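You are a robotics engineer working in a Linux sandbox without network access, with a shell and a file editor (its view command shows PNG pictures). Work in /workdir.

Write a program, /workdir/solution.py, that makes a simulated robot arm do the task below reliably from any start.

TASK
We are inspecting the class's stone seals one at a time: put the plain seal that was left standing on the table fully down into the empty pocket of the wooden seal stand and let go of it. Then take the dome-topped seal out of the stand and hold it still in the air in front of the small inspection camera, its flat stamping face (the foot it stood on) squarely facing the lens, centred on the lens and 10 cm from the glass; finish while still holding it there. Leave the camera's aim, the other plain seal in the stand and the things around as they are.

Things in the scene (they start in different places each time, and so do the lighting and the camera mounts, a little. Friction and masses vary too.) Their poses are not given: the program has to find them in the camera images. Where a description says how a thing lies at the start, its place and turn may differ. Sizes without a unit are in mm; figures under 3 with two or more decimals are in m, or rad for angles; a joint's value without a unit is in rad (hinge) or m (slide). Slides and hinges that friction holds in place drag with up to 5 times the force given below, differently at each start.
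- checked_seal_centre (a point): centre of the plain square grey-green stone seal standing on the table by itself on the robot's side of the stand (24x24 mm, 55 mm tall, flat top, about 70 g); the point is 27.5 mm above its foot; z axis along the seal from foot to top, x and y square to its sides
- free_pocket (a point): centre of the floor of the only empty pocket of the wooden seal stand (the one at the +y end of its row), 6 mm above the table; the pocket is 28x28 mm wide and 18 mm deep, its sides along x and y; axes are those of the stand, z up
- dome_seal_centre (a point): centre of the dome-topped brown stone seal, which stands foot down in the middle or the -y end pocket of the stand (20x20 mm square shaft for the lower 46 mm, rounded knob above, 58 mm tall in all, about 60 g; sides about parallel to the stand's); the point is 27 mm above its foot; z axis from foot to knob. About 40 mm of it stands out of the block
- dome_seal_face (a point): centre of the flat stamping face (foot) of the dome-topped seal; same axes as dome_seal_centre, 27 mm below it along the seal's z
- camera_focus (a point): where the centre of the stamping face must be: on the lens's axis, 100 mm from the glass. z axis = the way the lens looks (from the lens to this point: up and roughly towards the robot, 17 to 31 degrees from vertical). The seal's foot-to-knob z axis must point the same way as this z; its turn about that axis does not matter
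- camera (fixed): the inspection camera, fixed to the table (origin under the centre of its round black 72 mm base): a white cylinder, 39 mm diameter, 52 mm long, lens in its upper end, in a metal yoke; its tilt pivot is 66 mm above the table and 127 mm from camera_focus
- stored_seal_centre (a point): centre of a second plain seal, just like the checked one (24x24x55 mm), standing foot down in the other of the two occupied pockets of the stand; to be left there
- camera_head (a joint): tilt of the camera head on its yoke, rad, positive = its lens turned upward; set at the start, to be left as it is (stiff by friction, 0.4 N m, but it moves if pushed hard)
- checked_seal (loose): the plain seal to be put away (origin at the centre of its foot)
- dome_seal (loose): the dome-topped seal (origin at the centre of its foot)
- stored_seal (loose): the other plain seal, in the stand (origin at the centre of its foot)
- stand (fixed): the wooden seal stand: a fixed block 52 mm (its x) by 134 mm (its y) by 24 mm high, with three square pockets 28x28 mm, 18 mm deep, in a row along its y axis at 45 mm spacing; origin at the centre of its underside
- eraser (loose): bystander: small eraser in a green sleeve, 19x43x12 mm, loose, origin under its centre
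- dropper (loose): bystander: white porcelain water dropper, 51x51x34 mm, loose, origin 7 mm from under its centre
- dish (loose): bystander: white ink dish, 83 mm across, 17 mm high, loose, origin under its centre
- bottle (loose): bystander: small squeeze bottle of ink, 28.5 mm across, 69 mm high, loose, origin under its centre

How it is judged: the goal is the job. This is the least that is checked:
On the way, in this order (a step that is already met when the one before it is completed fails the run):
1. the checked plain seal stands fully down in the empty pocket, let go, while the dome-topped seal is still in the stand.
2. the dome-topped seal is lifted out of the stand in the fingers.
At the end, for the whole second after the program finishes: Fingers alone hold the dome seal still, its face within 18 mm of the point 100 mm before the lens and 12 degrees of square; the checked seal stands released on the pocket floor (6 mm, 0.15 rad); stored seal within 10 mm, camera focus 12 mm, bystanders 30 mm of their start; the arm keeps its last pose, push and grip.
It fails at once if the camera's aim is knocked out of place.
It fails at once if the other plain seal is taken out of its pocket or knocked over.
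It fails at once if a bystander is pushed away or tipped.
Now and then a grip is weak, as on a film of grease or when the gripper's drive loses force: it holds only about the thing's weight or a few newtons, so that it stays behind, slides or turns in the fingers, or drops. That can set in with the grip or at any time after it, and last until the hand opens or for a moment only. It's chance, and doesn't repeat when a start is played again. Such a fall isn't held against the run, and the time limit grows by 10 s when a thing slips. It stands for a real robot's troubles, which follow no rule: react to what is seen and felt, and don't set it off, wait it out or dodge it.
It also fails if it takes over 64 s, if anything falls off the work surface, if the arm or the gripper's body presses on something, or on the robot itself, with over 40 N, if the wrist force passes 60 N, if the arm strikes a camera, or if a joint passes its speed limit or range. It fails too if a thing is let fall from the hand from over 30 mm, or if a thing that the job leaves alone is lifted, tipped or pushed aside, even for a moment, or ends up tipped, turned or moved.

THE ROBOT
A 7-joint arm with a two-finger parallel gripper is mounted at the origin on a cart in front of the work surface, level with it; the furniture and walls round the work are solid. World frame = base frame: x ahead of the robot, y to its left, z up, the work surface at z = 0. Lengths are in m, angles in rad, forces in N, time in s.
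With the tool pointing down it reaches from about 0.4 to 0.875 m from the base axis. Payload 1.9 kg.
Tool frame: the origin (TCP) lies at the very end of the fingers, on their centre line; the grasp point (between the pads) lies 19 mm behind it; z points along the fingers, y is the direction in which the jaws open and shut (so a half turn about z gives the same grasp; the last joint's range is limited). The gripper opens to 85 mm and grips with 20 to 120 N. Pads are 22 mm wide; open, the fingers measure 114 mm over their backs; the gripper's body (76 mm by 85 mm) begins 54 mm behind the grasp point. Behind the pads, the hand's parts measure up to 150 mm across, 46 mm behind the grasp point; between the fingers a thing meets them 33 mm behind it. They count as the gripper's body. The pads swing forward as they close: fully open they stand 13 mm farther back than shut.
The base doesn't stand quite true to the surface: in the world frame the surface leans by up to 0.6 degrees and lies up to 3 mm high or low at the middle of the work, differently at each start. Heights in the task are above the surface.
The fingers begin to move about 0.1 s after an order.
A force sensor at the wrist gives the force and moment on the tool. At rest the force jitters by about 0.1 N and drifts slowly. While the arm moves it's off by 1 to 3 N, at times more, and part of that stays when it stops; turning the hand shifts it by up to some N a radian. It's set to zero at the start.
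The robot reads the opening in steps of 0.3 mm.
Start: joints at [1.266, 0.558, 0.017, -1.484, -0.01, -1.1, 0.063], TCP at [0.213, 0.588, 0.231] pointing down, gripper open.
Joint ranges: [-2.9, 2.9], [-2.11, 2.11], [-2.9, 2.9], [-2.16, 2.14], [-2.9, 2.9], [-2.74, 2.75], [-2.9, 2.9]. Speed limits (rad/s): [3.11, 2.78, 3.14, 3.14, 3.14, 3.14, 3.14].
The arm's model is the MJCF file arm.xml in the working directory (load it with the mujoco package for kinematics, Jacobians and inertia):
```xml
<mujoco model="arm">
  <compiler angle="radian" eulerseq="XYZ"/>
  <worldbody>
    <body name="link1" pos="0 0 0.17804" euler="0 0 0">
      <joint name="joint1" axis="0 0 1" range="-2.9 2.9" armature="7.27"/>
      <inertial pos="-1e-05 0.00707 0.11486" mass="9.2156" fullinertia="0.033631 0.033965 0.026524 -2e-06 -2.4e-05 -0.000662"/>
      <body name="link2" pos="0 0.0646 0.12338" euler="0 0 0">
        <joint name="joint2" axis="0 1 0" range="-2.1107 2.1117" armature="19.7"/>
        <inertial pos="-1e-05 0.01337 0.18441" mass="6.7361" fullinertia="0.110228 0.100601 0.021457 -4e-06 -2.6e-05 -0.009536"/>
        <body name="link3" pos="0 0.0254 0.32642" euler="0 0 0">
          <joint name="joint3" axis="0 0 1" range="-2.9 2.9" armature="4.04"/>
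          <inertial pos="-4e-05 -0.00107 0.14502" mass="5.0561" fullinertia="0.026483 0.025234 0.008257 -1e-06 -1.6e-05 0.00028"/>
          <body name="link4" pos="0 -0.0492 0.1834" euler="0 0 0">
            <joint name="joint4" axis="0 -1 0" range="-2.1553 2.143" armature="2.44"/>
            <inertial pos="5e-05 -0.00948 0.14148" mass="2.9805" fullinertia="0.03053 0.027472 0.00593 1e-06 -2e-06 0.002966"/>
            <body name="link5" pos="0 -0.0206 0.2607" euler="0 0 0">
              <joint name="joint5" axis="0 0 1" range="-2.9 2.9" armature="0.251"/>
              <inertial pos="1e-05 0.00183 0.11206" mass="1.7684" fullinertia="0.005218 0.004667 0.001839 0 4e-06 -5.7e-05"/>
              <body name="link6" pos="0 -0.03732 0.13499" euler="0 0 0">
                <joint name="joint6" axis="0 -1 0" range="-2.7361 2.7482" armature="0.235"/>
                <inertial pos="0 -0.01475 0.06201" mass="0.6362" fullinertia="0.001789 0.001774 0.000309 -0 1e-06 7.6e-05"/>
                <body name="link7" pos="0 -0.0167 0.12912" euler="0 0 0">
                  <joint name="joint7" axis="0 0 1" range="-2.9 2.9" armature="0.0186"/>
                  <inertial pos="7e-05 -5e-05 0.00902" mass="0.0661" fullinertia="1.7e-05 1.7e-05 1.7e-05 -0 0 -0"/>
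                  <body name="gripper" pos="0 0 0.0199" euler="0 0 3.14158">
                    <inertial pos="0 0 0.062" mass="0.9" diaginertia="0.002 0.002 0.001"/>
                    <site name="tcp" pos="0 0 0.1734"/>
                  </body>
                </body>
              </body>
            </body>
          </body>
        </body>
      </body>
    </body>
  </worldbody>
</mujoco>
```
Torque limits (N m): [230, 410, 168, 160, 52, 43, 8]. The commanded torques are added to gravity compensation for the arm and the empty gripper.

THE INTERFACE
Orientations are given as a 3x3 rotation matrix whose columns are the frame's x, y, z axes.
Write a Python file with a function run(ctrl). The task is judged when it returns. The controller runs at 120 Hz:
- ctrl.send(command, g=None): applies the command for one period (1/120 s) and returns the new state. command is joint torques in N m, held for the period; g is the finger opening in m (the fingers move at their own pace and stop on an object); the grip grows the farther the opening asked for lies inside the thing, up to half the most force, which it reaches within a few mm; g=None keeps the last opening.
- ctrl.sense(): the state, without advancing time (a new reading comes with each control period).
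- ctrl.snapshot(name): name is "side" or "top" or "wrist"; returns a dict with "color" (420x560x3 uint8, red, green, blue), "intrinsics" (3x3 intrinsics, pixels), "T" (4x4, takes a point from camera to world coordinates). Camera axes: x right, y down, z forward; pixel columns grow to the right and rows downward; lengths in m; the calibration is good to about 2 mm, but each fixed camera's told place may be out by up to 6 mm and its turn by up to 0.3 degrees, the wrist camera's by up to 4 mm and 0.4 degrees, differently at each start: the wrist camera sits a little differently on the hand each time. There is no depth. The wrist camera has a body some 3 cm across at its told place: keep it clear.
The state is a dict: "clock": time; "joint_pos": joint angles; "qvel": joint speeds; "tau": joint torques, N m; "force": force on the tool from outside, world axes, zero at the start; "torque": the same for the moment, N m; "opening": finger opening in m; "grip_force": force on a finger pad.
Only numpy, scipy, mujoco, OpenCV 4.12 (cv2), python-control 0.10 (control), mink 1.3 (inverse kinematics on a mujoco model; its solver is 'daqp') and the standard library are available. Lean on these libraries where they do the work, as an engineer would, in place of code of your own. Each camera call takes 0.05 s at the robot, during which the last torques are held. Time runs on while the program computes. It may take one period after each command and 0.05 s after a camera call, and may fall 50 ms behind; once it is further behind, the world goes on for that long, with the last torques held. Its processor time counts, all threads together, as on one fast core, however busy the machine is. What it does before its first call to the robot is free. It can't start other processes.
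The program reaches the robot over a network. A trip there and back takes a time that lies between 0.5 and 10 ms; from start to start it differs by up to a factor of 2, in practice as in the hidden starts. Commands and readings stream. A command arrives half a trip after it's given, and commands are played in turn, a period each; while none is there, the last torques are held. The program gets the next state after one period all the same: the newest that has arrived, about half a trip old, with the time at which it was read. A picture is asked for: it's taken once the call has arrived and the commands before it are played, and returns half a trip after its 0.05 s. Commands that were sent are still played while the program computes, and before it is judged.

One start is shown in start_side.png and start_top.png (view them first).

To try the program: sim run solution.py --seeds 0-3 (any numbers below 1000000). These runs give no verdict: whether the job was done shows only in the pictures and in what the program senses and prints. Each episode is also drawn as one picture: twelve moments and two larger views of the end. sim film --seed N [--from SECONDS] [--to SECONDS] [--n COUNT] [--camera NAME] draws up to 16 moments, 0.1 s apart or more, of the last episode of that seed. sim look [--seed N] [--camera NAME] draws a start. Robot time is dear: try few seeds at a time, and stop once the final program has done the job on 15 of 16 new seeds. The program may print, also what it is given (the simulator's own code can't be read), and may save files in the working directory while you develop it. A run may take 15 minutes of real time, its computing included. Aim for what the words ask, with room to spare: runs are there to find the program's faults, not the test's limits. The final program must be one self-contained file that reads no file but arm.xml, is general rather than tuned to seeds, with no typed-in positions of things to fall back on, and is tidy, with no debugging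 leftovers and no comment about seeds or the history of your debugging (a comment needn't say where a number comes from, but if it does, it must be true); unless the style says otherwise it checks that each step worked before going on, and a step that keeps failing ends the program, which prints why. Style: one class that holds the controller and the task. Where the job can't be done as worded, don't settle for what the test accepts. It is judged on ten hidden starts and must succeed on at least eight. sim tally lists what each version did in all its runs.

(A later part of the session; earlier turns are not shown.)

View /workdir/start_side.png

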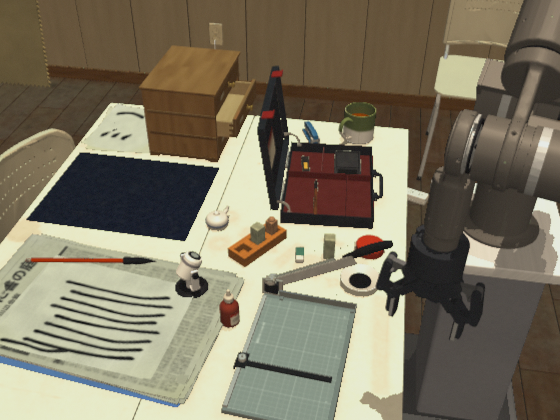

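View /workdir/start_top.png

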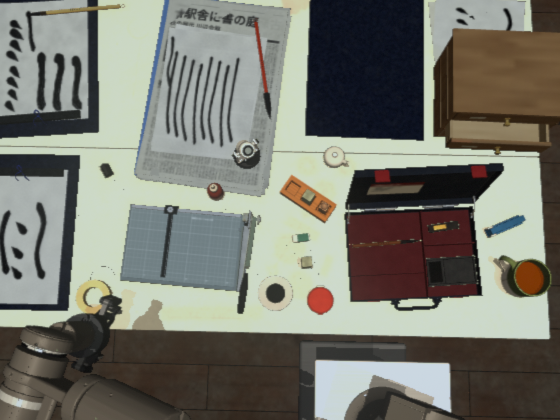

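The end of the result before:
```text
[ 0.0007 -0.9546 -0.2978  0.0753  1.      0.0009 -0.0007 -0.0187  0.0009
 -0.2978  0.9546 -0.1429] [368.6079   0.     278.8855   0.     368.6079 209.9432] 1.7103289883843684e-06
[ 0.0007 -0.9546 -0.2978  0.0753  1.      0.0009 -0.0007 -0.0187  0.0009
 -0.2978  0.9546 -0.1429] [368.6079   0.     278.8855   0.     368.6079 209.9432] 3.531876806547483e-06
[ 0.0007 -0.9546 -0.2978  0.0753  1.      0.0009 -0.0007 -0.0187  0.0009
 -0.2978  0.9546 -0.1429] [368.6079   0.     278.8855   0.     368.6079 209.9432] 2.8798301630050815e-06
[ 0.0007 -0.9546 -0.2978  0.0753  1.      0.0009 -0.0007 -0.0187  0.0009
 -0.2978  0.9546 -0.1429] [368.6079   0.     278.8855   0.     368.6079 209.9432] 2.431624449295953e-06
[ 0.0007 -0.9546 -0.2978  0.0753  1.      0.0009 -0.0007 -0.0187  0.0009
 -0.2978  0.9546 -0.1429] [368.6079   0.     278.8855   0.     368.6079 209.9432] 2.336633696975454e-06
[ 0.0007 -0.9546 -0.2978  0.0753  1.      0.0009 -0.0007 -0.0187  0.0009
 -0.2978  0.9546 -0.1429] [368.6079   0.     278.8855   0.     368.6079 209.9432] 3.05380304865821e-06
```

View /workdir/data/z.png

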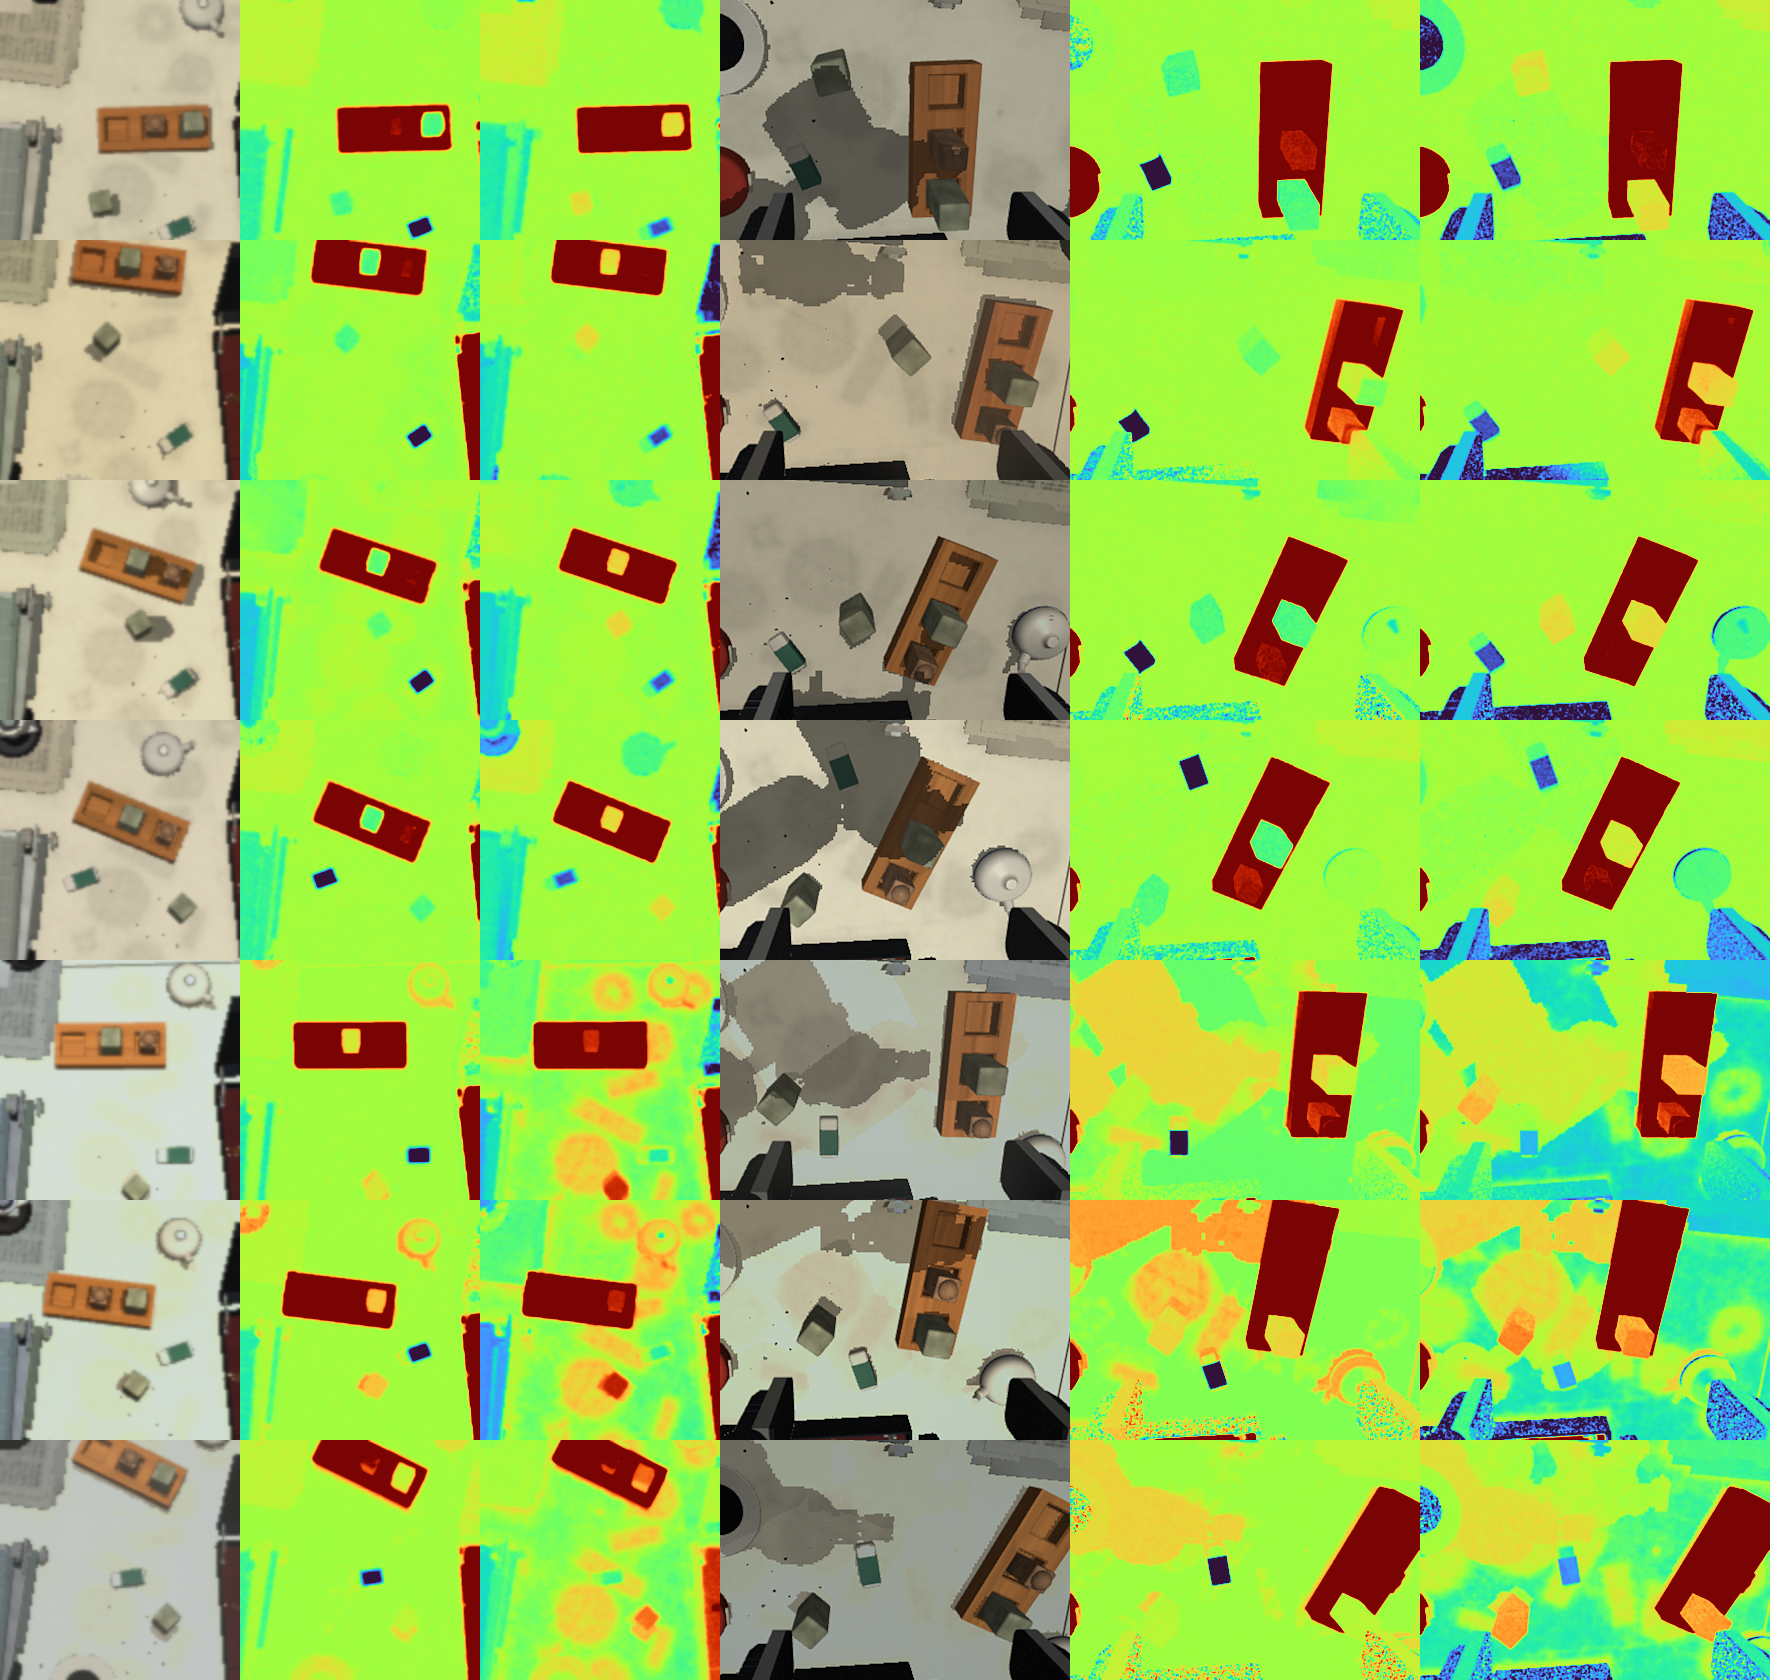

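```bash
cd /workdir; cat > dev/vis.py <<'E'
import itertools
from types import SimpleNamespace
import cv2, numpy as np
from scipy.optimize import least_squares
from scipy.spatial.transform import Rotation

def frame(position=(0, 0, 0), rotvec=(0, 0, 0)):
    T = np.eye(4)
    T[:3, :3] = cv2.Rodrigues(np.array(rotvec, float))[0]
    T[:3, 3] = position
    return T
def planar(x, y, yaw, z=0.0):
    return frame((x, y, z), (0, 0, yaw))
def apply(T, points):
    return points @ T[..., :3, :3].swapaxes(-1, -2) + (T[..., None, :3, 3] if T.ndim > 2 else T[:3, 3])
def unit(v):
    return v / (np.linalg.norm(v, axis=-1, keepdims=True) + 1e-12)
X, Y, Z = np.eye(3)

def line_edges(a, b, n1, n2, outline=False, step=0.005):
    a, b = np.array(a, float), np.array(b, float)
    count = max(2, round(np.linalg.norm(b - a) / step))
    return np.array([[a + (b - a) * (i + 1) / (count + 1), unit(b - a), n1, n2, [outline] * 3] for i in range(count)])
def box_edges(size, z0=0.0, step=0.005):
    half, rows = np.array(size) / 2, []
    for i, si, sj in itertools.product(range(3), (-1, 1), (-1, 1)):
        along, n1, n2 = np.eye(3)[i], si * np.eye(3)[(i + 1) % 3], sj * np.eye(3)[(i + 2) % 3]
        mid = (n1 + n2) * half + (z0 + half[2]) * Z
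        rows.append(line_edges(mid - along * half, mid + along * half, n1, n2, step=step))
    return np.vstack(rows)
def circle_edges(radius, z, face=1, outline=False, count=24):
    radial = [np.array([np.cos(a), np.sin(a), 0]) for a in np.arange(count) * 2 * np.pi / count]
    return np.array([[radius * r + z * Z, np.cross(Z, r), face * Z, r if outline else face * Z, [outline] * 3] for r in radial])
def rim_edges(y):
    c = [np.array([0.014 * i, y + 0.014 * j, 0.024]) for i, j in ((1, 1), (1, -1), (-1, -1), (-1, 1))]
    return np.vstack([line_edges(c[i - 1], c[i], Z, Z, step=0.004) for i in range(4)])

def make_view(shot, hand=None):
    log = cv2.GaussianBlur(np.log(shot['color'].astype(np.float32) + 6), (0, 0), 0.7)
    mix = np.array([[1/3, 1/3, 1/3], [1, -1, 0], [0.5, 0.5, -1]], np.float32)
    colour = cv2.transform(log, mix)
    feature = colour * np.float32([1, 4, 4])
    soft = cv2.GaussianBlur(feature, (0, 0), 1.0)
    slope = np.stack([cv2.Sobel(soft, -1, 1, 0), cv2.Sobel(soft, -1, 0, 1)], 2) / 8
    return SimpleNamespace(K=shot['intrinsics'], told=shot['T'], T=shot['T'], hand=hand, colour=colour, feature=feature, slope=slope, raw=shot['color'])
def project(view, points, T=None):
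    T = view.T if T is None else T
    c = (points - T[:3, 3]) @ T[:3, :3] @ view.K.T
    return c[..., :2] / np.maximum(c[..., 2:], 1e-3)
def sample(image, px):
    flat = px.reshape(-1, px.shape[-2], 2).astype(np.float32)
    return cv2.remap(image, flat, None, cv2.INTER_LINEAR, borderMode=cv2.BORDER_REPLICATE).reshape(px.shape[:-1] + image.shape[2:])
def hidden(eye, points, boxes):
    out = np.zeros(points.shape[:-1], bool)
    for T, half in boxes:
        o = (eye - T[:3, 3]) @ T[:3, :3]
        d = (points - eye) @ T[:3, :3] + 1e-12
        t1, t2 = (-half - o) / d, (half - o) / d
        near, far = np.minimum(t1, t2).max(-1), np.maximum(t1, t2).min(-1)
        out |= (near < far) & (near < 1) & (far > 0)
    return out
def seen_edges(view, edges, poses):
    """poses (...,4,4)"""
    Rt = poses[..., :3, :3].swapaxes(-1, -2)
    points = apply(poses, edges[:, 0])
    eye = ((view.T[:3, 3] - poses[..., :3, 3])[..., None, :] @ poses[..., :3, :3]) - edges[:, 0]
    f1, f2 = (eye * edges[:, 2]).sum(-1) > 0, (eye * edges[:, 3]).sum(-1) > 0
    px = project(view, points)
    along = unit(project(view, points + 1e-3 * edges[:, 1] @ Rt) - px)
    normal = along[..., ::-1] * [1, -1]
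    ok = np.where(edges[:, 4, 0] > 0, f1 ^ f2, f1 | f2) & (px > 4).all(-1) & (px < (555, 415)).all(-1)
    return points, px, normal, ok
def edge_score(views, edges, poses, boxes=(), cap=0.08):
    total = count = 0
    for view in views:
        points, px, normal, ok = seen_edges(view, edges, poses)
        ok[ok] = ~hidden(view.T[:3, 3], points[ok], [*boxes, *view.blocks])
        u, v = np.rint(px[ok]).astype(int).T
        g, n = view.slope[v, u], normal[ok].astype(np.float32)
        across = np.linalg.norm(g[:, 0] * n[:, :1] + g[:, 1] * n[:, 1:], axis=1)
        along = np.linalg.norm(g[:, 1] * n[:, :1] - g[:, 0] * n[:, 1:], axis=1)
        s = np.zeros(ok.shape); s[ok] = np.tanh(np.maximum(across - along, 0) / cap)
        total, count = total + s.sum(-1), count + ok.sum(-1)
    return total / np.maximum(count, 0.3 * len(edges))
def match_edges(view, edges, pose, boxes, radius):
    points, px, normal, ok = seen_edges(view, edges, pose)
    ok &= ~hidden(view.T[:3, 3], points, [*boxes, *view.blocks])
    if not ok.any():
        return None
    px, normal = px[ok], normal[ok]
    offsets = np.arange(-radius - 1, radius + 1.1, 0.5)
    along = normal[:, ::-1] * [1, -1]
    strip = sum(sample(view.feature, (px + k * along)[:, None] + offsets[:, None] * normal[:, None]) for k in (-2, -1, 0, 1, 2)) / 5
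    strength = np.linalg.norm(strip[:, 2:] - strip[:, :-2], axis=-1)
    offsets = offsets[1:-1]
    mid = strength[:, 1:-1]
    peak = (mid >= strength[:, :-2]) & (mid > strength[:, 2:]) & (mid > 0.03)
    merit = peak * np.sqrt(mid) * np.exp(-0.5 * (offsets[1:-1] / radius) ** 2)
    best, rows = merit.argmax(1) + 1, np.arange(len(px))
    l, c, r = (strength[rows, best + k] for k in (-1, 0, 1))
    found = peak.any(1)
    shift = offsets[best] + 0.25 * (l - r) / np.minimum(l - 2 * c + r, -1e-6)
    return SimpleNamespace(view=view, points=edges[ok, 0][found], normal=normal[found], px=(px + shift[:, None] * normal)[found], tried=ok.sum())
def misfit(match, pose, T=None):
    return ((project(match.view, apply(pose, match.points), T) - match.px) * match.normal).sum(1)
def rectify(view, centre, half, z, step):
    ticks = np.arange(-half, half + step / 2, step)
    gx, gy = np.meshgrid(centre[0] + ticks, centre[1] + ticks, indexing='ij')
    grid = np.stack([gx, gy, np.full_like(gx, z)], -1)
    return grid, sample(view.colour, project(view, grid))
def draw(view, items):
    im = cv2.resize(view.raw[..., ::-1], None, fx=3, fy=3, interpolation=cv2.INTER_CUBIC)
    im = (255*(im/255)**0.7).astype(np.uint8)
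    for e, p, b in items:
        pts, px, n, ok = seen_edges(view, e, p); ok &= ~hidden(view.T[:3, 3], pts, [*b, *view.blocks])
        for u in px[ok]: cv2.circle(im, tuple(np.rint(u * 3 + 1).astype(int)), 1, (0, 255, 0), -1)
    return im
E
cat > dev/t1.py <<'E'
import sys; sys.path.insert(0,'dev')
from vis import *; import pickle,time
np.set_printoptions(precision=4,suppress=True,linewidth=150)
def rings(img,radii,step):
    n=int(radii[-1][1]/step)+1; r=np.hypot(*np.mgrid[-n:n+1,-n:n+1])*step
    out=[]
    for a,b in radii:
        k=((r>=a)&(r<=b)).astype(np.float32); out.append(cv2.filter2D(img,-1,k/k.sum()))
    return out
def peaks(score,grid,n=3):
    k=(score==cv2.dilate(score,np.ones((15,15)))); o=np.argsort(-score[k])[:n]; return grid[k][o],score[k][o]
for i in range(7):
    V,L=pickle.load(open(f'data/s{i}.pkl','rb')); top=make_view(V[0]); t0=time.time()
    st=0.002
    grid,col=rectify(top,(0.45,0),0.6,0.02,st)
    ref=np.median(col[col[...,0]>np.percentile(col[...,0],80)],axis=0); col-=ref
    orange=((col[...,1]>0.25)&(col[...,2]>0.35)&(col[...,2]>0.7*col[...,1])&(col[...,0]>-1.3)).astype(np.uint8)
    cs=cv2.findContours(cv2.morphologyEx(orange,cv2.MORPH_CLOSE,np.ones((3,3))),cv2.RETR_EXTERNAL,cv2.CHAIN_APPROX_SIMPLE)[0]
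    R=[cv2.minAreaRect(c) for c in cs]; R.sort(key=lambda r:np.abs(np.sort(r[1])*st-(.052,.134)).sum())
    print(i,[(np.sort(r[1])*2).round() for r in R[:3]])
    r=R[0]; c=grid[int(round(r[0][1])),int(round(r[0][0]))]; print(' stand',c,col[int(round(r[0][1])),int(round(r[0][0]))+11])
    grid,col=rectify(top,c,0.4,0.09,st)
    g,k,w=rings(col[...,0],[(0,.005),(.009,.012),(.015,.019)],st)
    g2,k2,w2=rings(col[...,0]**2,[(0,.005),(.009,.012),(.015,.019)],st)
    sc=np.minimum(g,w)-k-0.5*np.sqrt(np.maximum(w2-w*w,0))-0.5*np.sqrt(np.maximum(k2-k*k,0))
    print(' lens',*[a.ravel() for a in peaks(sc,grid)])
    grid,col=rectify(top,c,0.3,0.04,st); col-=ref
    inn,out=rings(col,[(0,.008),(.022,.03)],st); d=inn-out
    sc=np.minimum(np.minimum(-d[...,0]/4,d[...,2]-d[...,1]),0.3-np.abs(d[...,1]))-np.maximum(-out[...,0]-0.3,0)
    print(' seal',*[a.ravel() for a in peaks(sc,grid)],time.time()-t0)
E
python dev/t1.py
```

```text
0 [array([ 53., 132.]), array([ 11., 126.]), array([11., 98.])]
 stand [0.492 0.188 0.02 ] [-0.6314  0.4018  0.6562]
 lens [0.674 0.316 0.09  0.492 0.508 0.09  0.876 0.552 0.09 ] [0.397  0.2815 0.0437]
 seal [0.366 0.15  0.04  0.478 0.134 0.04  0.402 0.252 0.04 ] [0.1083 0.1054 0.1003] 0.7792701721191406
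1 [array([ 55., 132.]), array([ 67., 144.]), array([  9., 158.])]
 stand [0.58  0.198 0.02 ] [-0.6778  0.4469  0.6945]
 lens [0.646 0.322 0.09  0.484 0.512 0.09  0.794 0.566 0.09 ] [0.3807 0.377  0.0406]
 seal [0.382 0.146 0.04  0.49  0.228 0.04  0.604 0.244 0.04 ] [0.1084 0.0994 0.0949] 0.6782209873199463
2 [array([ 53., 132.]), array([  7., 138.]), array([12., 76.])]
 stand [0.526 0.194 0.02 ] [-0.6259  0.3964  0.7046]
 lens [0.67  0.328 0.09  0.492 0.508 0.09  0.878 0.554 0.09 ] [0.3561 0.2479 0.0419]
 seal [0.55  0.248 0.04  0.37  0.148 0.04  0.448 0.194 0.04 ] [0.1168 0.1078 0.1009] 0.5557076930999756
3 [array([ 52., 131.]), array([29., 77.]), array([  9., 195.])]
 stand [0.502 0.202 0.02 ] [-0.6614  0.3786  0.6522]
 lens [0.486 0.502 0.09  0.614 0.346 0.09  0.868 0.548 0.09 ] [0.3037 0.2227 0.0435]
 seal [0.5   0.258 0.04  0.532 0.254 0.04  0.536 0.238 0.04 ] [0.1188 0.1123 0.1115] 0.40188145637512207
4 [array([ 55., 134.]), array([58., 60.]), array([24., 74.])]
 stand [0.548 0.218 0.02 ] [-0.5349  0.4804  0.8272]
 lens [0.484 0.506 0.09  0.674 0.316 0.09  0.948 0.42  0.09 ] [0.4479 0.3356 0.0754]
 seal [0.366 0.196 0.04  0.408 0.13  0.04  0.402 0.148 0.04 ] [0.1184 0.114  0.1106] 0.42918872833251953
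5 [array([ 54., 134.]), array([55., 62.]), array([29., 76.])]
 stand [0.518 0.238 0.02 ] [-0.6232  0.5236  0.8884]
 lens [0.486 0.504 0.09  0.628 0.35  0.09  0.918 0.274 0.09 ] [0.3625 0.3595 0.1085]
 seal [0.446 0.132 0.04  0.402 0.194 0.04  0.482 0.192 0.04 ] [0.1137 0.1093 0.0813] 0.4754502773284912
6 [array([ 53., 134.]), array([66., 72.]), array([ 14., 180.])]
 stand [0.598 0.198 0.02 ] [-0.4243  0.3935  0.6416]
 lens [0.488 0.504 0.09  0.64  0.346 0.09  0.798 0.558 0.09 ] [0.1874 0.1668 0.0305]
 seal [0.452 0.184 0.04  0.402 0.154 0.04  0.634 0.242 0.04 ] [0.1214 0.1131 0.0871] 0.41191673278808594
```

```bash
cd /workdir; cat > dev/t2.py <<'E'
import sys; sys.path.insert(0,'dev')
from vis import *; import pickle,time,mujoco
np.set_printoptions(precision=2,suppress=True,linewidth=170)
m=mujoco.MjModel.from_xml_path('arm.xml'); d=mujoco.MjData(m)
S=[(.492,.188,2),(.58,.198,-6),(.526,.194,-22),(.502,.202,-24),(.548,.218,0),(.518,.238,-6),(.598,.198,-30)]
Ln=[(.674,.316),(.646,.322),(.67,.328),(.614,.346),(.674,.316),(.628,.35),(.64,.346)]
STAND=np.vstack([box_edges((.052,.134,.024),step=.006),rim_edges(.045)])
def grid(x,y,yaw,r,st,yaws,z=0):
    t=np.arange(-r,r+st/2,st); g=np.array(list(itertools.product(x+t,y+t,yaw+np.array(yaws))))
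    T=np.tile(np.eye(4),(len(g),1,1));T[:,0,0]=T[:,1,1]=np.cos(g[:,2]);T[:,1,0]=np.sin(g[:,2]);T[:,0,1]=-T[:,1,0];T[:,:2,3]=g[:,:2];T[:,2,3]=z
    return g,T
def head(p): return frame((p[0],p[1],.066),(p[2],p[3],0))
ims=[]
for i in range(7):
    V,L=pickle.load(open(f'data/s{i}.pkl','rb')); W=[]
    for v in (V[3:9] if i==0 else V[2:]):
        d.qpos[:]=v['q'];mujoco.mj_kinematics(m,d);H=np.eye(4); H[:3,:3]=d.site_xmat[0].reshape(3,3); H[:3,3]=d.site_xpos[0]
        w=make_view(v,H); w.blocks=[(H@frame((0,s*.055,-.04)),np.array([.016,.018,.033])) for s in (-1,1)]+[(H@frame((0,0,-.11)),np.array([.038,.08,.05]))]; W.append(w)
    t0=time.time()
    sx,sy,sw=S[i]; sw=np.radians(sw); M=[]
    bl=lambda T:[(T@frame((0,y,.043)),np.array([.013,.013,.02])) for y in (0,-.045)]
    for w in W:
        g,T=grid(sx,sy,sw,.014,.002,[-.04,-.02,0,.02,.04]); sc=edge_score([w],STAND,T,bl(planar(sx,sy,sw)),cap=.3); k=sc.argmax()
        mt=match_edges(w,STAND,T[k],bl(T[k]),3)
        if mt and mt.tried>30: M.append(mt); print('  ',g[k]*1e3,sc[k],mt.tried)
    def unpack(x): return frame(x[:3],x[3:6]),frame((sx,sy,x[6]),(x[7],x[8],0))@frame((-sx,-sy,0))
    prior=np.array([.002]*3+[.004]*3+[.002,.005,.005])
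    x=np.r_[np.zeros(9),sx,sy,sw]
    for it in range(3):
        def f(x):
            D,Tb=unpack(x); return np.concatenate([misfit(k,Tb@planar(*x[9:]),k.view.told@D) for k in M]+[x[:9]/prior*.7])
        x=least_squares(f,x,loss='cauchy',f_scale=.7,x_scale='jac').x; D,Tb=unpack(x); P=Tb@planar(*x[9:])
        for w in W: w.T=w.told@D
        r=f(x); M=[k for k in (match_edges(w,STAND,P,bl(P),2) for w in W) if k]
    print(i,x*1e3,np.median(abs(r)),time.time()-t0)
    LENS=np.vstack([circle_edges(.0078,.027),circle_edges(.0125,.027)]); BASE=np.vstack([circle_edges(.036,.008,1,True,48),circle_edges(.036,0,-1,True,48)])
    g,T=grid(*Ln[i],0,.016,.0015,[0],.091); a=np.arctan2(Ln[i][1],Ln[i][0]); H0=frame(rotvec=.42*np.array([np.sin(a),-np.cos(a),0]))@frame((0,0,-.027))
    sc=edge_score(W,LENS,Tb@T@H0,cap=.3);k=sc.argmax(); lens=T[k][:3,3]; s1=sc[k]
    g,T=grid(*(T[k]@H0)[:2,3],0,.012,.0015,[0]); sc=edge_score(W,BASE,Tb@T,cap=.3);k=sc.argmax(); piv=np.r_[g[k,:2],.066]
    ax=unit(lens-piv); rv=np.cross(Z,ax); p=np.r_[piv[:2],rv[:2],.0078,.027,.0125,.027,.008,.036]
    def parts(p): return [(circle_edges(1,0),Tb@head(p)@frame((0,0,p[5]))@np.diag([p[4],p[4],1,1])),(circle_edges(1,0),Tb@head(p)@frame((0,0,p[7]))@np.diag([p[6],p[6],1,1])),(circle_edges(1,0,1,True,48),Tb@frame((p[0],p[1],p[8]))@np.diag([p[9],p[9],1,1])),(circle_edges(1,0,-1,True,48),Tb@frame((p[0],p[1],0))@np.diag([p[9],p[9],1,1]))]
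    def real(p): return [(circle_edges(p[4],p[5]),Tb@head(p),[]),(circle_edges(p[6],p[7]),Tb@head(p),[]),(circle_edges(p[9],p[8],1,True,48),Tb@frame((p[0],p[1],0)),[(Tb@head(p),np.array([.02,.02,.026]))]),(circle_edges(p[9],0,-1,True,48),Tb@frame((p[0],p[1],0)),[(Tb@head(p),np.array([.02,.02,.026]))])]
    for it in range(4):
        M=[]
        for j,(e,T,b) in enumerate(real(p)):
            for w in W:
                k=match_edges(w,e,T,b,2)
                if k: k.points=unit(k.points*[1,1,0]); M.append((j,k))
        def f(p):
            P_=[Tb@head(p)@frame((0,0,p[5]))@np.diag([p[4],p[4],1,1]),Tb@head(p)@frame((0,0,p[7]))@np.diag([p[6],p[6],1,1]),Tb@frame((p[0],p[1],p[8]))@np.diag([p[9],p[9],1,1]),Tb@frame((p[0],p[1],0))@np.diag([p[9],p[9],1,1])]
            return np.concatenate([misfit(k,P_[j]) for j,k in M])
        p=least_squares(f,p,loss='cauchy',f_scale=.7,x_scale='jac').x
    print('   cam',s1,sc.max(),p*1e3,np.degrees(np.hypot(*p[2:4])),np.median(abs(f(p))))
    row=[]
    for w in W[-2:]:
        im=draw(w,real(p)); u,v=(project(w,np.r_[p[:2],.05])*3).astype(int); im=cv2.copyMakeBorder(im,200,200,200,200,0); row.append(im[v:v+400,u:u+400])
    ims.append(np.vstack(row))
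cv2.imwrite('data/z.png',np.hstack(ims[:5]))
E
python dev/t2.py
```

View /workdir/data/z.png

```text
   [488.   186.    14.91] 0.6270111192727372 112
   [490.   186.    34.91] 0.592296405279256 95
   [486.   188.    34.91] 0.7664110029265366 114
   [492.   190.    34.91] 0.6029631978821098 43
0 [ -3.14  -2.33   2.44   5.57   6.9    5.75  -0.67  -3.28   0.11 488.88 188.54  36.05] 0.28637778169741235 2.7792575359344482
   cam 0.8163687044547664 0.27676696994270006 [ 680.57  321.2   169.74 -443.85    8.25   29.91   13.12   28.75   10.42   33.9 ] 27.22712467220474 0.26277027147894433
   [ 584.    188.   -124.72] 0.6901686349979688 98
   [ 584.    194.   -144.72] 0.7183936829545668 70
   [ 584.    194.   -144.72] 0.717226635877286 117
   [ 584.    188.   -144.72] 0.6118689860413147 45
1 [   2.55   10.78    0.03   31.28   -0.32    4.06   -0.08   -0.62    2.28  586.37  188.14 -141.58] 0.3078920181990211 1.0850636959075928
   cam 0.38768966010138683 0.2159486175080405 [ 657.6   317.55   97.04 -373.4     7.78   32.14   12.69   30.6    10.22   35.46] 22.105146117746056 0.4091540960673112
   [ 524.    190.   -363.97] 0.7171760467019411 102
   [ 518.    192.   -363.97] 0.7613304733697858 84
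   [ 524.    190.   -343.97] 0.5848470056569943 46
2 [  -0.16    1.71   -0.54   16.73   -4.09   -0.25   -0.96  -11.38    0.4   521.87  192.95 -361.86] 0.24612405904051393 1.0927302837371826
   cam 0.6959443732145397 0.3730185516200436 [ 674.6   329.18  141.22 -335.34    8.02   34.77   12.74   33.6    15.61   34.02] 20.847476434202147 0.1902531118574725
   [ 504.    206.   -398.88] 0.6094630333848975 110
   [ 502.    208.   -418.88] 0.7216373155381353 84
   [ 504.    206.   -398.88] 0.5452867752857624 63
3 [   0.02    5.46   -0.5    19.84   -0.55    1.21   -0.74   -1.57   -4.21  503.53  207.73 -411.25] 0.1819629219258369 1.150242805480957
   cam 0.5421221285480363 0.324835549073271 [ 620.47  352.15   66.88 -225.02    8.14   30.36   13.05   28.37   10.72   34.95] 13.450273788811899 0.43526200666570314
   [556. 216. -20.] 0.7667039450905894 109
   [554. 216. -20.] 0.8139855677155745 114
   [556. 216. -20.] 0.7320640195246743 86
   [556. 214. -20.] 0.6449328184222118 79
4 [ -0.99   0.74  -0.56   3.85   1.66   4.56  -0.82  -9.61  -0.49 555.45 215.79 -23.03] 0.3227061537169089 1.2323925495147705
   cam 0.5465969182599414 0.3458640189245501 [ 687.19  318.54  157.63 -273.88    8.16   27.65   13.35   26.51    7.75   34.32] 18.10557978611277 0.15024671115584426
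   [ 522.    240.   -144.72] 0.724479524525855 105
   [ 522.    236.   -124.72] 0.7571094369722737 85
   [ 524.    236.   -104.72] 0.5141253719135882 31
   [ 522.    240.   -144.72] 0.7087871103306834 90
5 [  -1.66    4.91   -1.01    9.01    0.44   -3.02   -1.73    1.44  -15.8   520.74  238.35 -141.27] 0.2737040552302583 1.262037992477417
   cam 0.8594424104861295 0.3856632131909998 [ 638.7   358.12  278.43 -278.08    8.18   27.09   12.9    25.67   11.32   35.63] 22.546788840068697 0.3826183707651084
   [ 600.   198.  -483.6] 0.6382155228075722 93
   [ 596.   196.  -483.6] 0.593962251164374 42
   [ 594.   198.  -483.6] 0.6251375602355148 94
   [ 596.   198.  -483.6] 0.6278120034420099 61
6 [  -1.44   -0.31    1.66    4.82    0.67    1.46    2.03   -8.85   -6.74  597.38  199.34 -444.36] 0.237256870267615 1.0737712383270264
   cam 0.8257387178018689 0.37487207807795175 [ 650.21  352.3   241.04 -361.85    8.17   28.82   12.93   27.48    5.31   34.63] 24.91114277376886 0.17743788999482268
```

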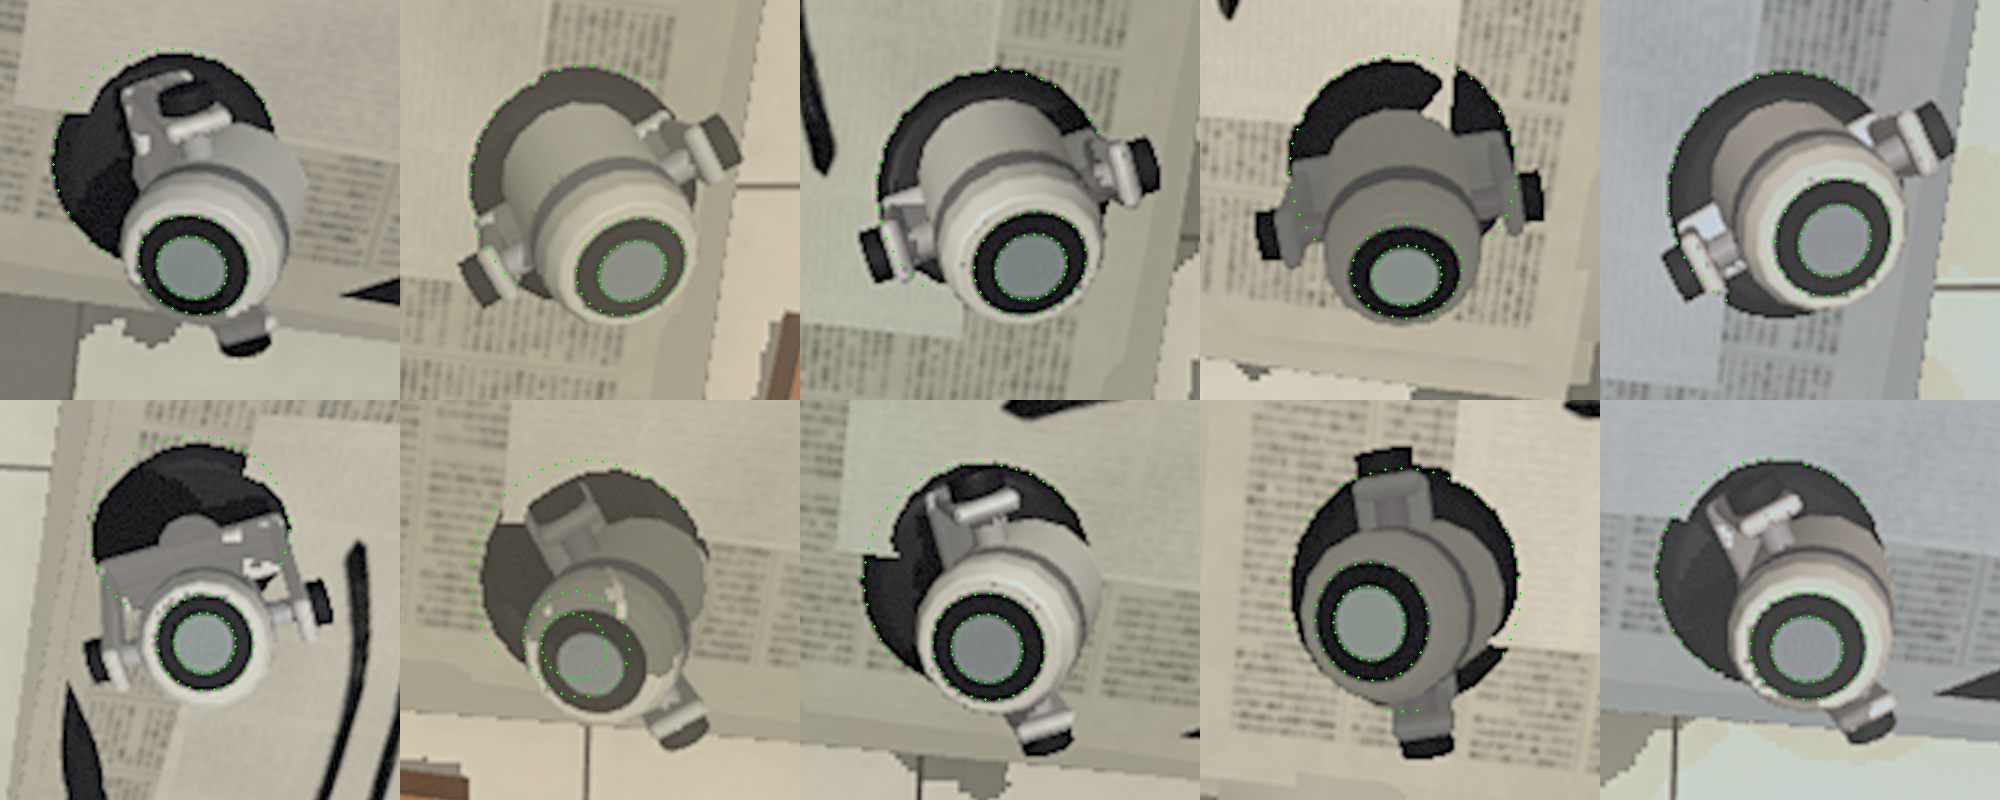

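```bash
cd /workdir; cat > dev/t3.py <<'E'
import sys; sys.path.insert(0,'dev')
from vis import *; import pickle,time,mujoco
np.set_printoptions(precision=2,suppress=True,linewidth=170)
for i in range(7):
    V,L=pickle.load(open(f'data/s{i}.pkl','rb')); W=(V[3:9] if i==0 else V[2:])
    sift=cv2.SIFT_create(contrastThreshold=0.01,enable_precise_upscale=True); mask=np.zeros((420,560),np.uint8); mask[:275]=1
    F=[sift.detectAndCompute(cv2.cvtColor(w['color'],cv2.COLOR_RGB2GRAY),mask) for w in W]
    A=[]
    for a,b in itertools.combinations(range(len(W)),2):
        for m1,m2 in cv2.BFMatcher().knnMatch(F[a][1],F[b][1],k=2):
            if m1.distance<.7*m2.distance: A.append((a,b,*F[a][0][m1.queryIdx].pt,*F[b][0][m1.trainIdx].pt))
    A=np.array(A); K=W[0]['intrinsics']; Ts=np.array([w['T'] for w in W])
    def res(x,A,full=False):
        T=Ts@frame(x[:3],x[3:6]); o=[];r=[]
        for idx,px in ((A[:,0],A[:,2:4]),(A[:,1],A[:,4:6])):
            n=(px-K[:2,2]-x[8:10]*100)/(K[0,0]*(1+x[7])); n=n*(1-x[6]*(n*n).sum(1,keepdims=True)); t=T[idx.astype(int)]
            o.append(t[:,:3,3]); r.append(unit(np.einsum('nij,nj->ni',t[:,:3,:3],np.c_[n,np.ones(len(n))])))
        return ((o[0]-o[1])*unit(np.cross(r[0],r[1]))).sum(1)*1e3
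    A=A[abs(res(np.zeros(10),A))<10]
    for free in (6,7,10):
        pr=np.array([.003]*3+[.005]*3+[.1,.02,.03,.03])[:free]; x=np.zeros(free); w=np.ones(len(A))*.3
        for it in range(8):
            x=least_squares(lambda x:np.r_[w*res(np.r_[x,np.zeros(10-free)],A)/.4,x/pr],x).x; r=res(np.r_[x,np.zeros(10-free)],A); w=1/np.sqrt(1+(r/.5)**2)
        print(i,len(A),x*1e3,np.median(abs(r)))
E
python dev/t3.py
```

```text
0 1037 [-2.48 -3.14  0.79  1.29  5.4   4.33] 0.11634186638819317
0 1037 [-2.46 -3.13  0.79  1.28  5.32  4.33 -0.22] 0.11594192849841839
0 1037 [-2.31 -3.08  0.65  0.6   5.29  4.31 -0.25  0.25  1.51  3.26] 0.11700394329913268
1 394 [ 1.88 -1.81 -0.58  2.53  1.84  3.6 ] 0.0926121703821989
1 394 [ 1.92 -1.79 -0.57  2.52  1.73  3.65 -0.75] 0.09329295400575896
1 394 [ 1.7  -1.93 -0.62  2.06  1.62  3.69 -1.1  -2.12 -3.02 -2.56] 0.09154389110069519
2 468 [-0.94 -3.41 -1.08  0.51 -1.82 -2.48] 0.09047142559465485
2 468 [-0.79 -3.44 -1.07  0.25 -2.23 -2.4  -2.08] 0.08849547642344413
2 468 [-1.31 -3.41 -1.09 -0.24 -2.05 -2.14 -3.13 -1.73 -5.06 -0.24] 0.08786837828131477
3 327 [-1.17 -0.35 -0.11  1.66  3.49  2.11] 0.08958303589948714
3 327 [-1.23 -0.31 -0.1   1.87  3.65  2.1   0.89] 0.08489383446517368
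3 327 [-1.13  0.1   0.05  3.1   3.03  1.98  0.92 -4.71 -1.25 -4.93] 0.09073194543585694
4 375 [-0.46 -0.84 -0.27 -1.02  0.62  4.84] 0.09410309751688048
4 375 [-0.1  -1.21 -0.38 -2.43 -0.33  4.75 -1.99] 0.10117365221463424
4 375 [ 0.22 -1.68 -0.53 -0.17  1.78  4.6   4.21 13.21 12.18  2.28] 0.09581646135753172
5 342 [-2.07  1.5   0.48 -1.14  1.69 -1.97] 0.08731178255538355
5 342 [-2.2   1.63  0.51 -0.58  2.04 -1.99  1.58] 0.09134578933868398
5 342 [-2.53  0.58  0.14 -2.51  3.28 -1.79  2.8   7.49  0.94  3.1 ] 0.09552259675828345
6 395 [-2.51 -0.7  -0.17  1.88  3.52  3.63] 0.08208002414393165
6 395 [-2.57 -0.69 -0.19  2.04  3.68  3.54  1.68] 0.08493320438074656
6 395 [-2.48 -0.41 -0.12  1.84  2.03  3.51 -1.22 -6.25 -5.75 -4.03] 0.0749758793047884
```

```bash
cd /workdir; python - <<'E'
s=open('dev/t2.py').read()
s=s.replace("ims=[]","""ims=[]
MT=np.array([[-2.48,-3.14,0.79,1.29,5.4,4.33],[1.88,-1.81,-0.58,2.53,1.84,3.6],[-0.94,-3.41,-1.08,0.51,-1.82,-2.48],[-1.17,-0.35,-0.11,1.66,3.49,2.11],[-0.46,-0.84,-0.27,-1.02,0.62,4.84],[-2.07,1.5,0.48,-1.14,1.69,-1.97],[-2.51,-0.7,-0.17,1.88,3.52,3.63]])/1e3""")
s=s.replace("W.append(w)","W.append(w); w.T=w.told@frame(MT[i,:3],MT[i,3:])").replace("return frame(x[:3],x[3:6]),","return frame(MT[i,:3],MT[i,3:]),").replace("; print('  ',g[k]*1e3,sc[k],mt.tried)","").replace(".002,.005,.005",".003,.003,.003")
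s=s[:s.index("    ax=unit(lens-piv)")]+'''
    ax=unit(lens-piv); rv=np.cross(Z,ax); p=np.r_[piv[:2],rv[:2],.0081,.027,.013,.0257,.004,.036,.0197,.008,.0197,.012,.0195,-.022]
    def PP(p):
        c=lambda r,z:frame((0,0,z))@np.diag([r,r,1,1]); h=Tb@head(p)
        return [h@c(p[4],p[5]),h@c(p[6],p[7]),Tb@frame((p[0],p[1],0))@c(p[9],p[8]),h@c(p[10],p[11]),h@c(p[12],p[13]),h@c(p[14],p[15])]
    def side(r,z):
        e=circle_edges(r,z,count=36); e[:,2]=e[:,3]=unit(e[:,0]*[1,1,0]); return e
    def real(p):
        h=Tb@head(p); b=circle_edges(p[9],p[8],count=48)
        return [(circle_edges(p[4],p[5]),h,[]),(circle_edges(p[6],p[7]),h,[]),(b,Tb@frame((p[0],p[1],0)),[(h,np.array([.02,.02,.026]))]),(side(p[10],p[11]),h,[]),(side(p[12],p[13]),h,[]),(side(p[14],p[15]),h,[])]
    for it in range(6):
        M=[]
        for j,(e,T,b) in enumerate(real(p)):
            for w in W:
                k=match_edges(w,e,T,b,3 if j in (2,5) else 2)
                if k: k.points=unit(k.points*[1,1,0]); M.append((j,k))
        def f(p):
            P_=PP(p)
            return np.concatenate([misfit(k,P_[j]) for j,k in M])
        p=least_squares(f,p,loss='cauchy',f_scale=.7,x_scale='jac').x
    print('   cam',p*1e3,np.degrees(np.hypot(*p[2:4])),np.median(abs(f(p))))
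    row=[]
    for w,it,c in [(w,real(p),np.r_[p[:2],.05]) for w in W[-2:]]+[(W[0],[(STAND,P,bl(P))],apply(P,np.array([0,.02,.02])))]:
        im=draw(w,it); u,v=(project(w,c)*3).astype(int); im=cv2.copyMakeBorder(im,200,200,200,200,0); row.append(im[v:v+400,u:u+400])
    ims.append(np.vstack(row))
cv2.imwrite('data/z.png',np.hstack(ims[:5]))
'''
open('dev/t4.py','w').write(s)
E
python dev/t4.py
```

View /workdir/data/z.png

```text
0 [  0.     0.     0.     0.     0.     0.     1.28  -0.4    0.4  488.89 188.52  37.37] 0.34334750395569624 1.7619528770446777
   cam [ 680.56  321.3   168.56 -455.79    8.28   28.76   13.17   27.64    8.09   33.9    19.9    10.83   18.38    7.58   19.1   -20.98] 27.843487820169205 0.1737526516734747
1 [   0.      0.      0.      0.      0.      0.     -0.55   -8.21    0.91  586.26  190.78 -141.04] 0.2952331462372712 0.9334301948547363
   cam [ 660.58  319.53  227.66 -383.49    8.14   27.74   13.31   26.53    6.48   34.27   19.74    9.16   19.73    9.15   18.53  -24.07] 25.55239495737208 0.15049150804899836
2 [   0.      0.      0.      0.      0.      0.     -1.03   -0.46   -0.17  521.95  192.65 -358.53] 0.3042893529804749 0.8450796604156494
   cam [ 674.42  329.22  133.2  -380.4     8.26   28.75   13.1    27.63    7.5    34.17   19.87   10.7    19.87   10.69   19.42  -20.98] 23.09278885811266 0.11228293975735801
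3 [   0.      0.      0.      0.      0.      0.     -1.24   -2.48  -22.12  504.    207.34 -410.28] 0.25526767579041176 0.8846883773803711
   cam [ 621.73  351.7    36.52 -245.74    8.19   26.48   13.13   24.86    8.59   34.17   18.2     4.49   19.61   13.52   20.58  -24.23] 14.234611082956082 0.23889996590591991
4 [  0.     0.     0.     0.     0.     0.    -1.01 -12.93   0.39 555.38 215.49 -24.34] 0.3112943248542049 1.0556747913360596
   cam [ 687.16  318.29  163.08 -268.38    8.16   27.57   13.36   26.42    7.65   34.29   19.92    9.66   18.74   12.26   19.16  -21.35] 17.993529907242383 0.15726967067105152
5 [   0.      0.      0.      0.      0.      0.     -3.16    0.68   -2.17  520.3   237.95 -141.48] 0.34366215484498436 1.1280429363250732
   cam [ 640.83  356.11  195.1  -401.31    8.33   27.83   13.13   26.53    8.44   34.42   19.67    8.95   20.12   16.25   19.9   -21.9 ] 25.56675310459333 0.14860661049519094
6 [   0.      0.      0.      0.      0.      0.      4.69  -14.96   -4.03  597.13  199.25 -446.16] 0.2712121833519403 0.9378974437713623
   cam [ 650.78  351.66  237.34 -406.62    8.27   28.27   13.09   27.02    8.51   34.54   19.82    9.56   19.82    9.56   19.59  -22.65] 26.976002869049157 0.1568986591457751
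```

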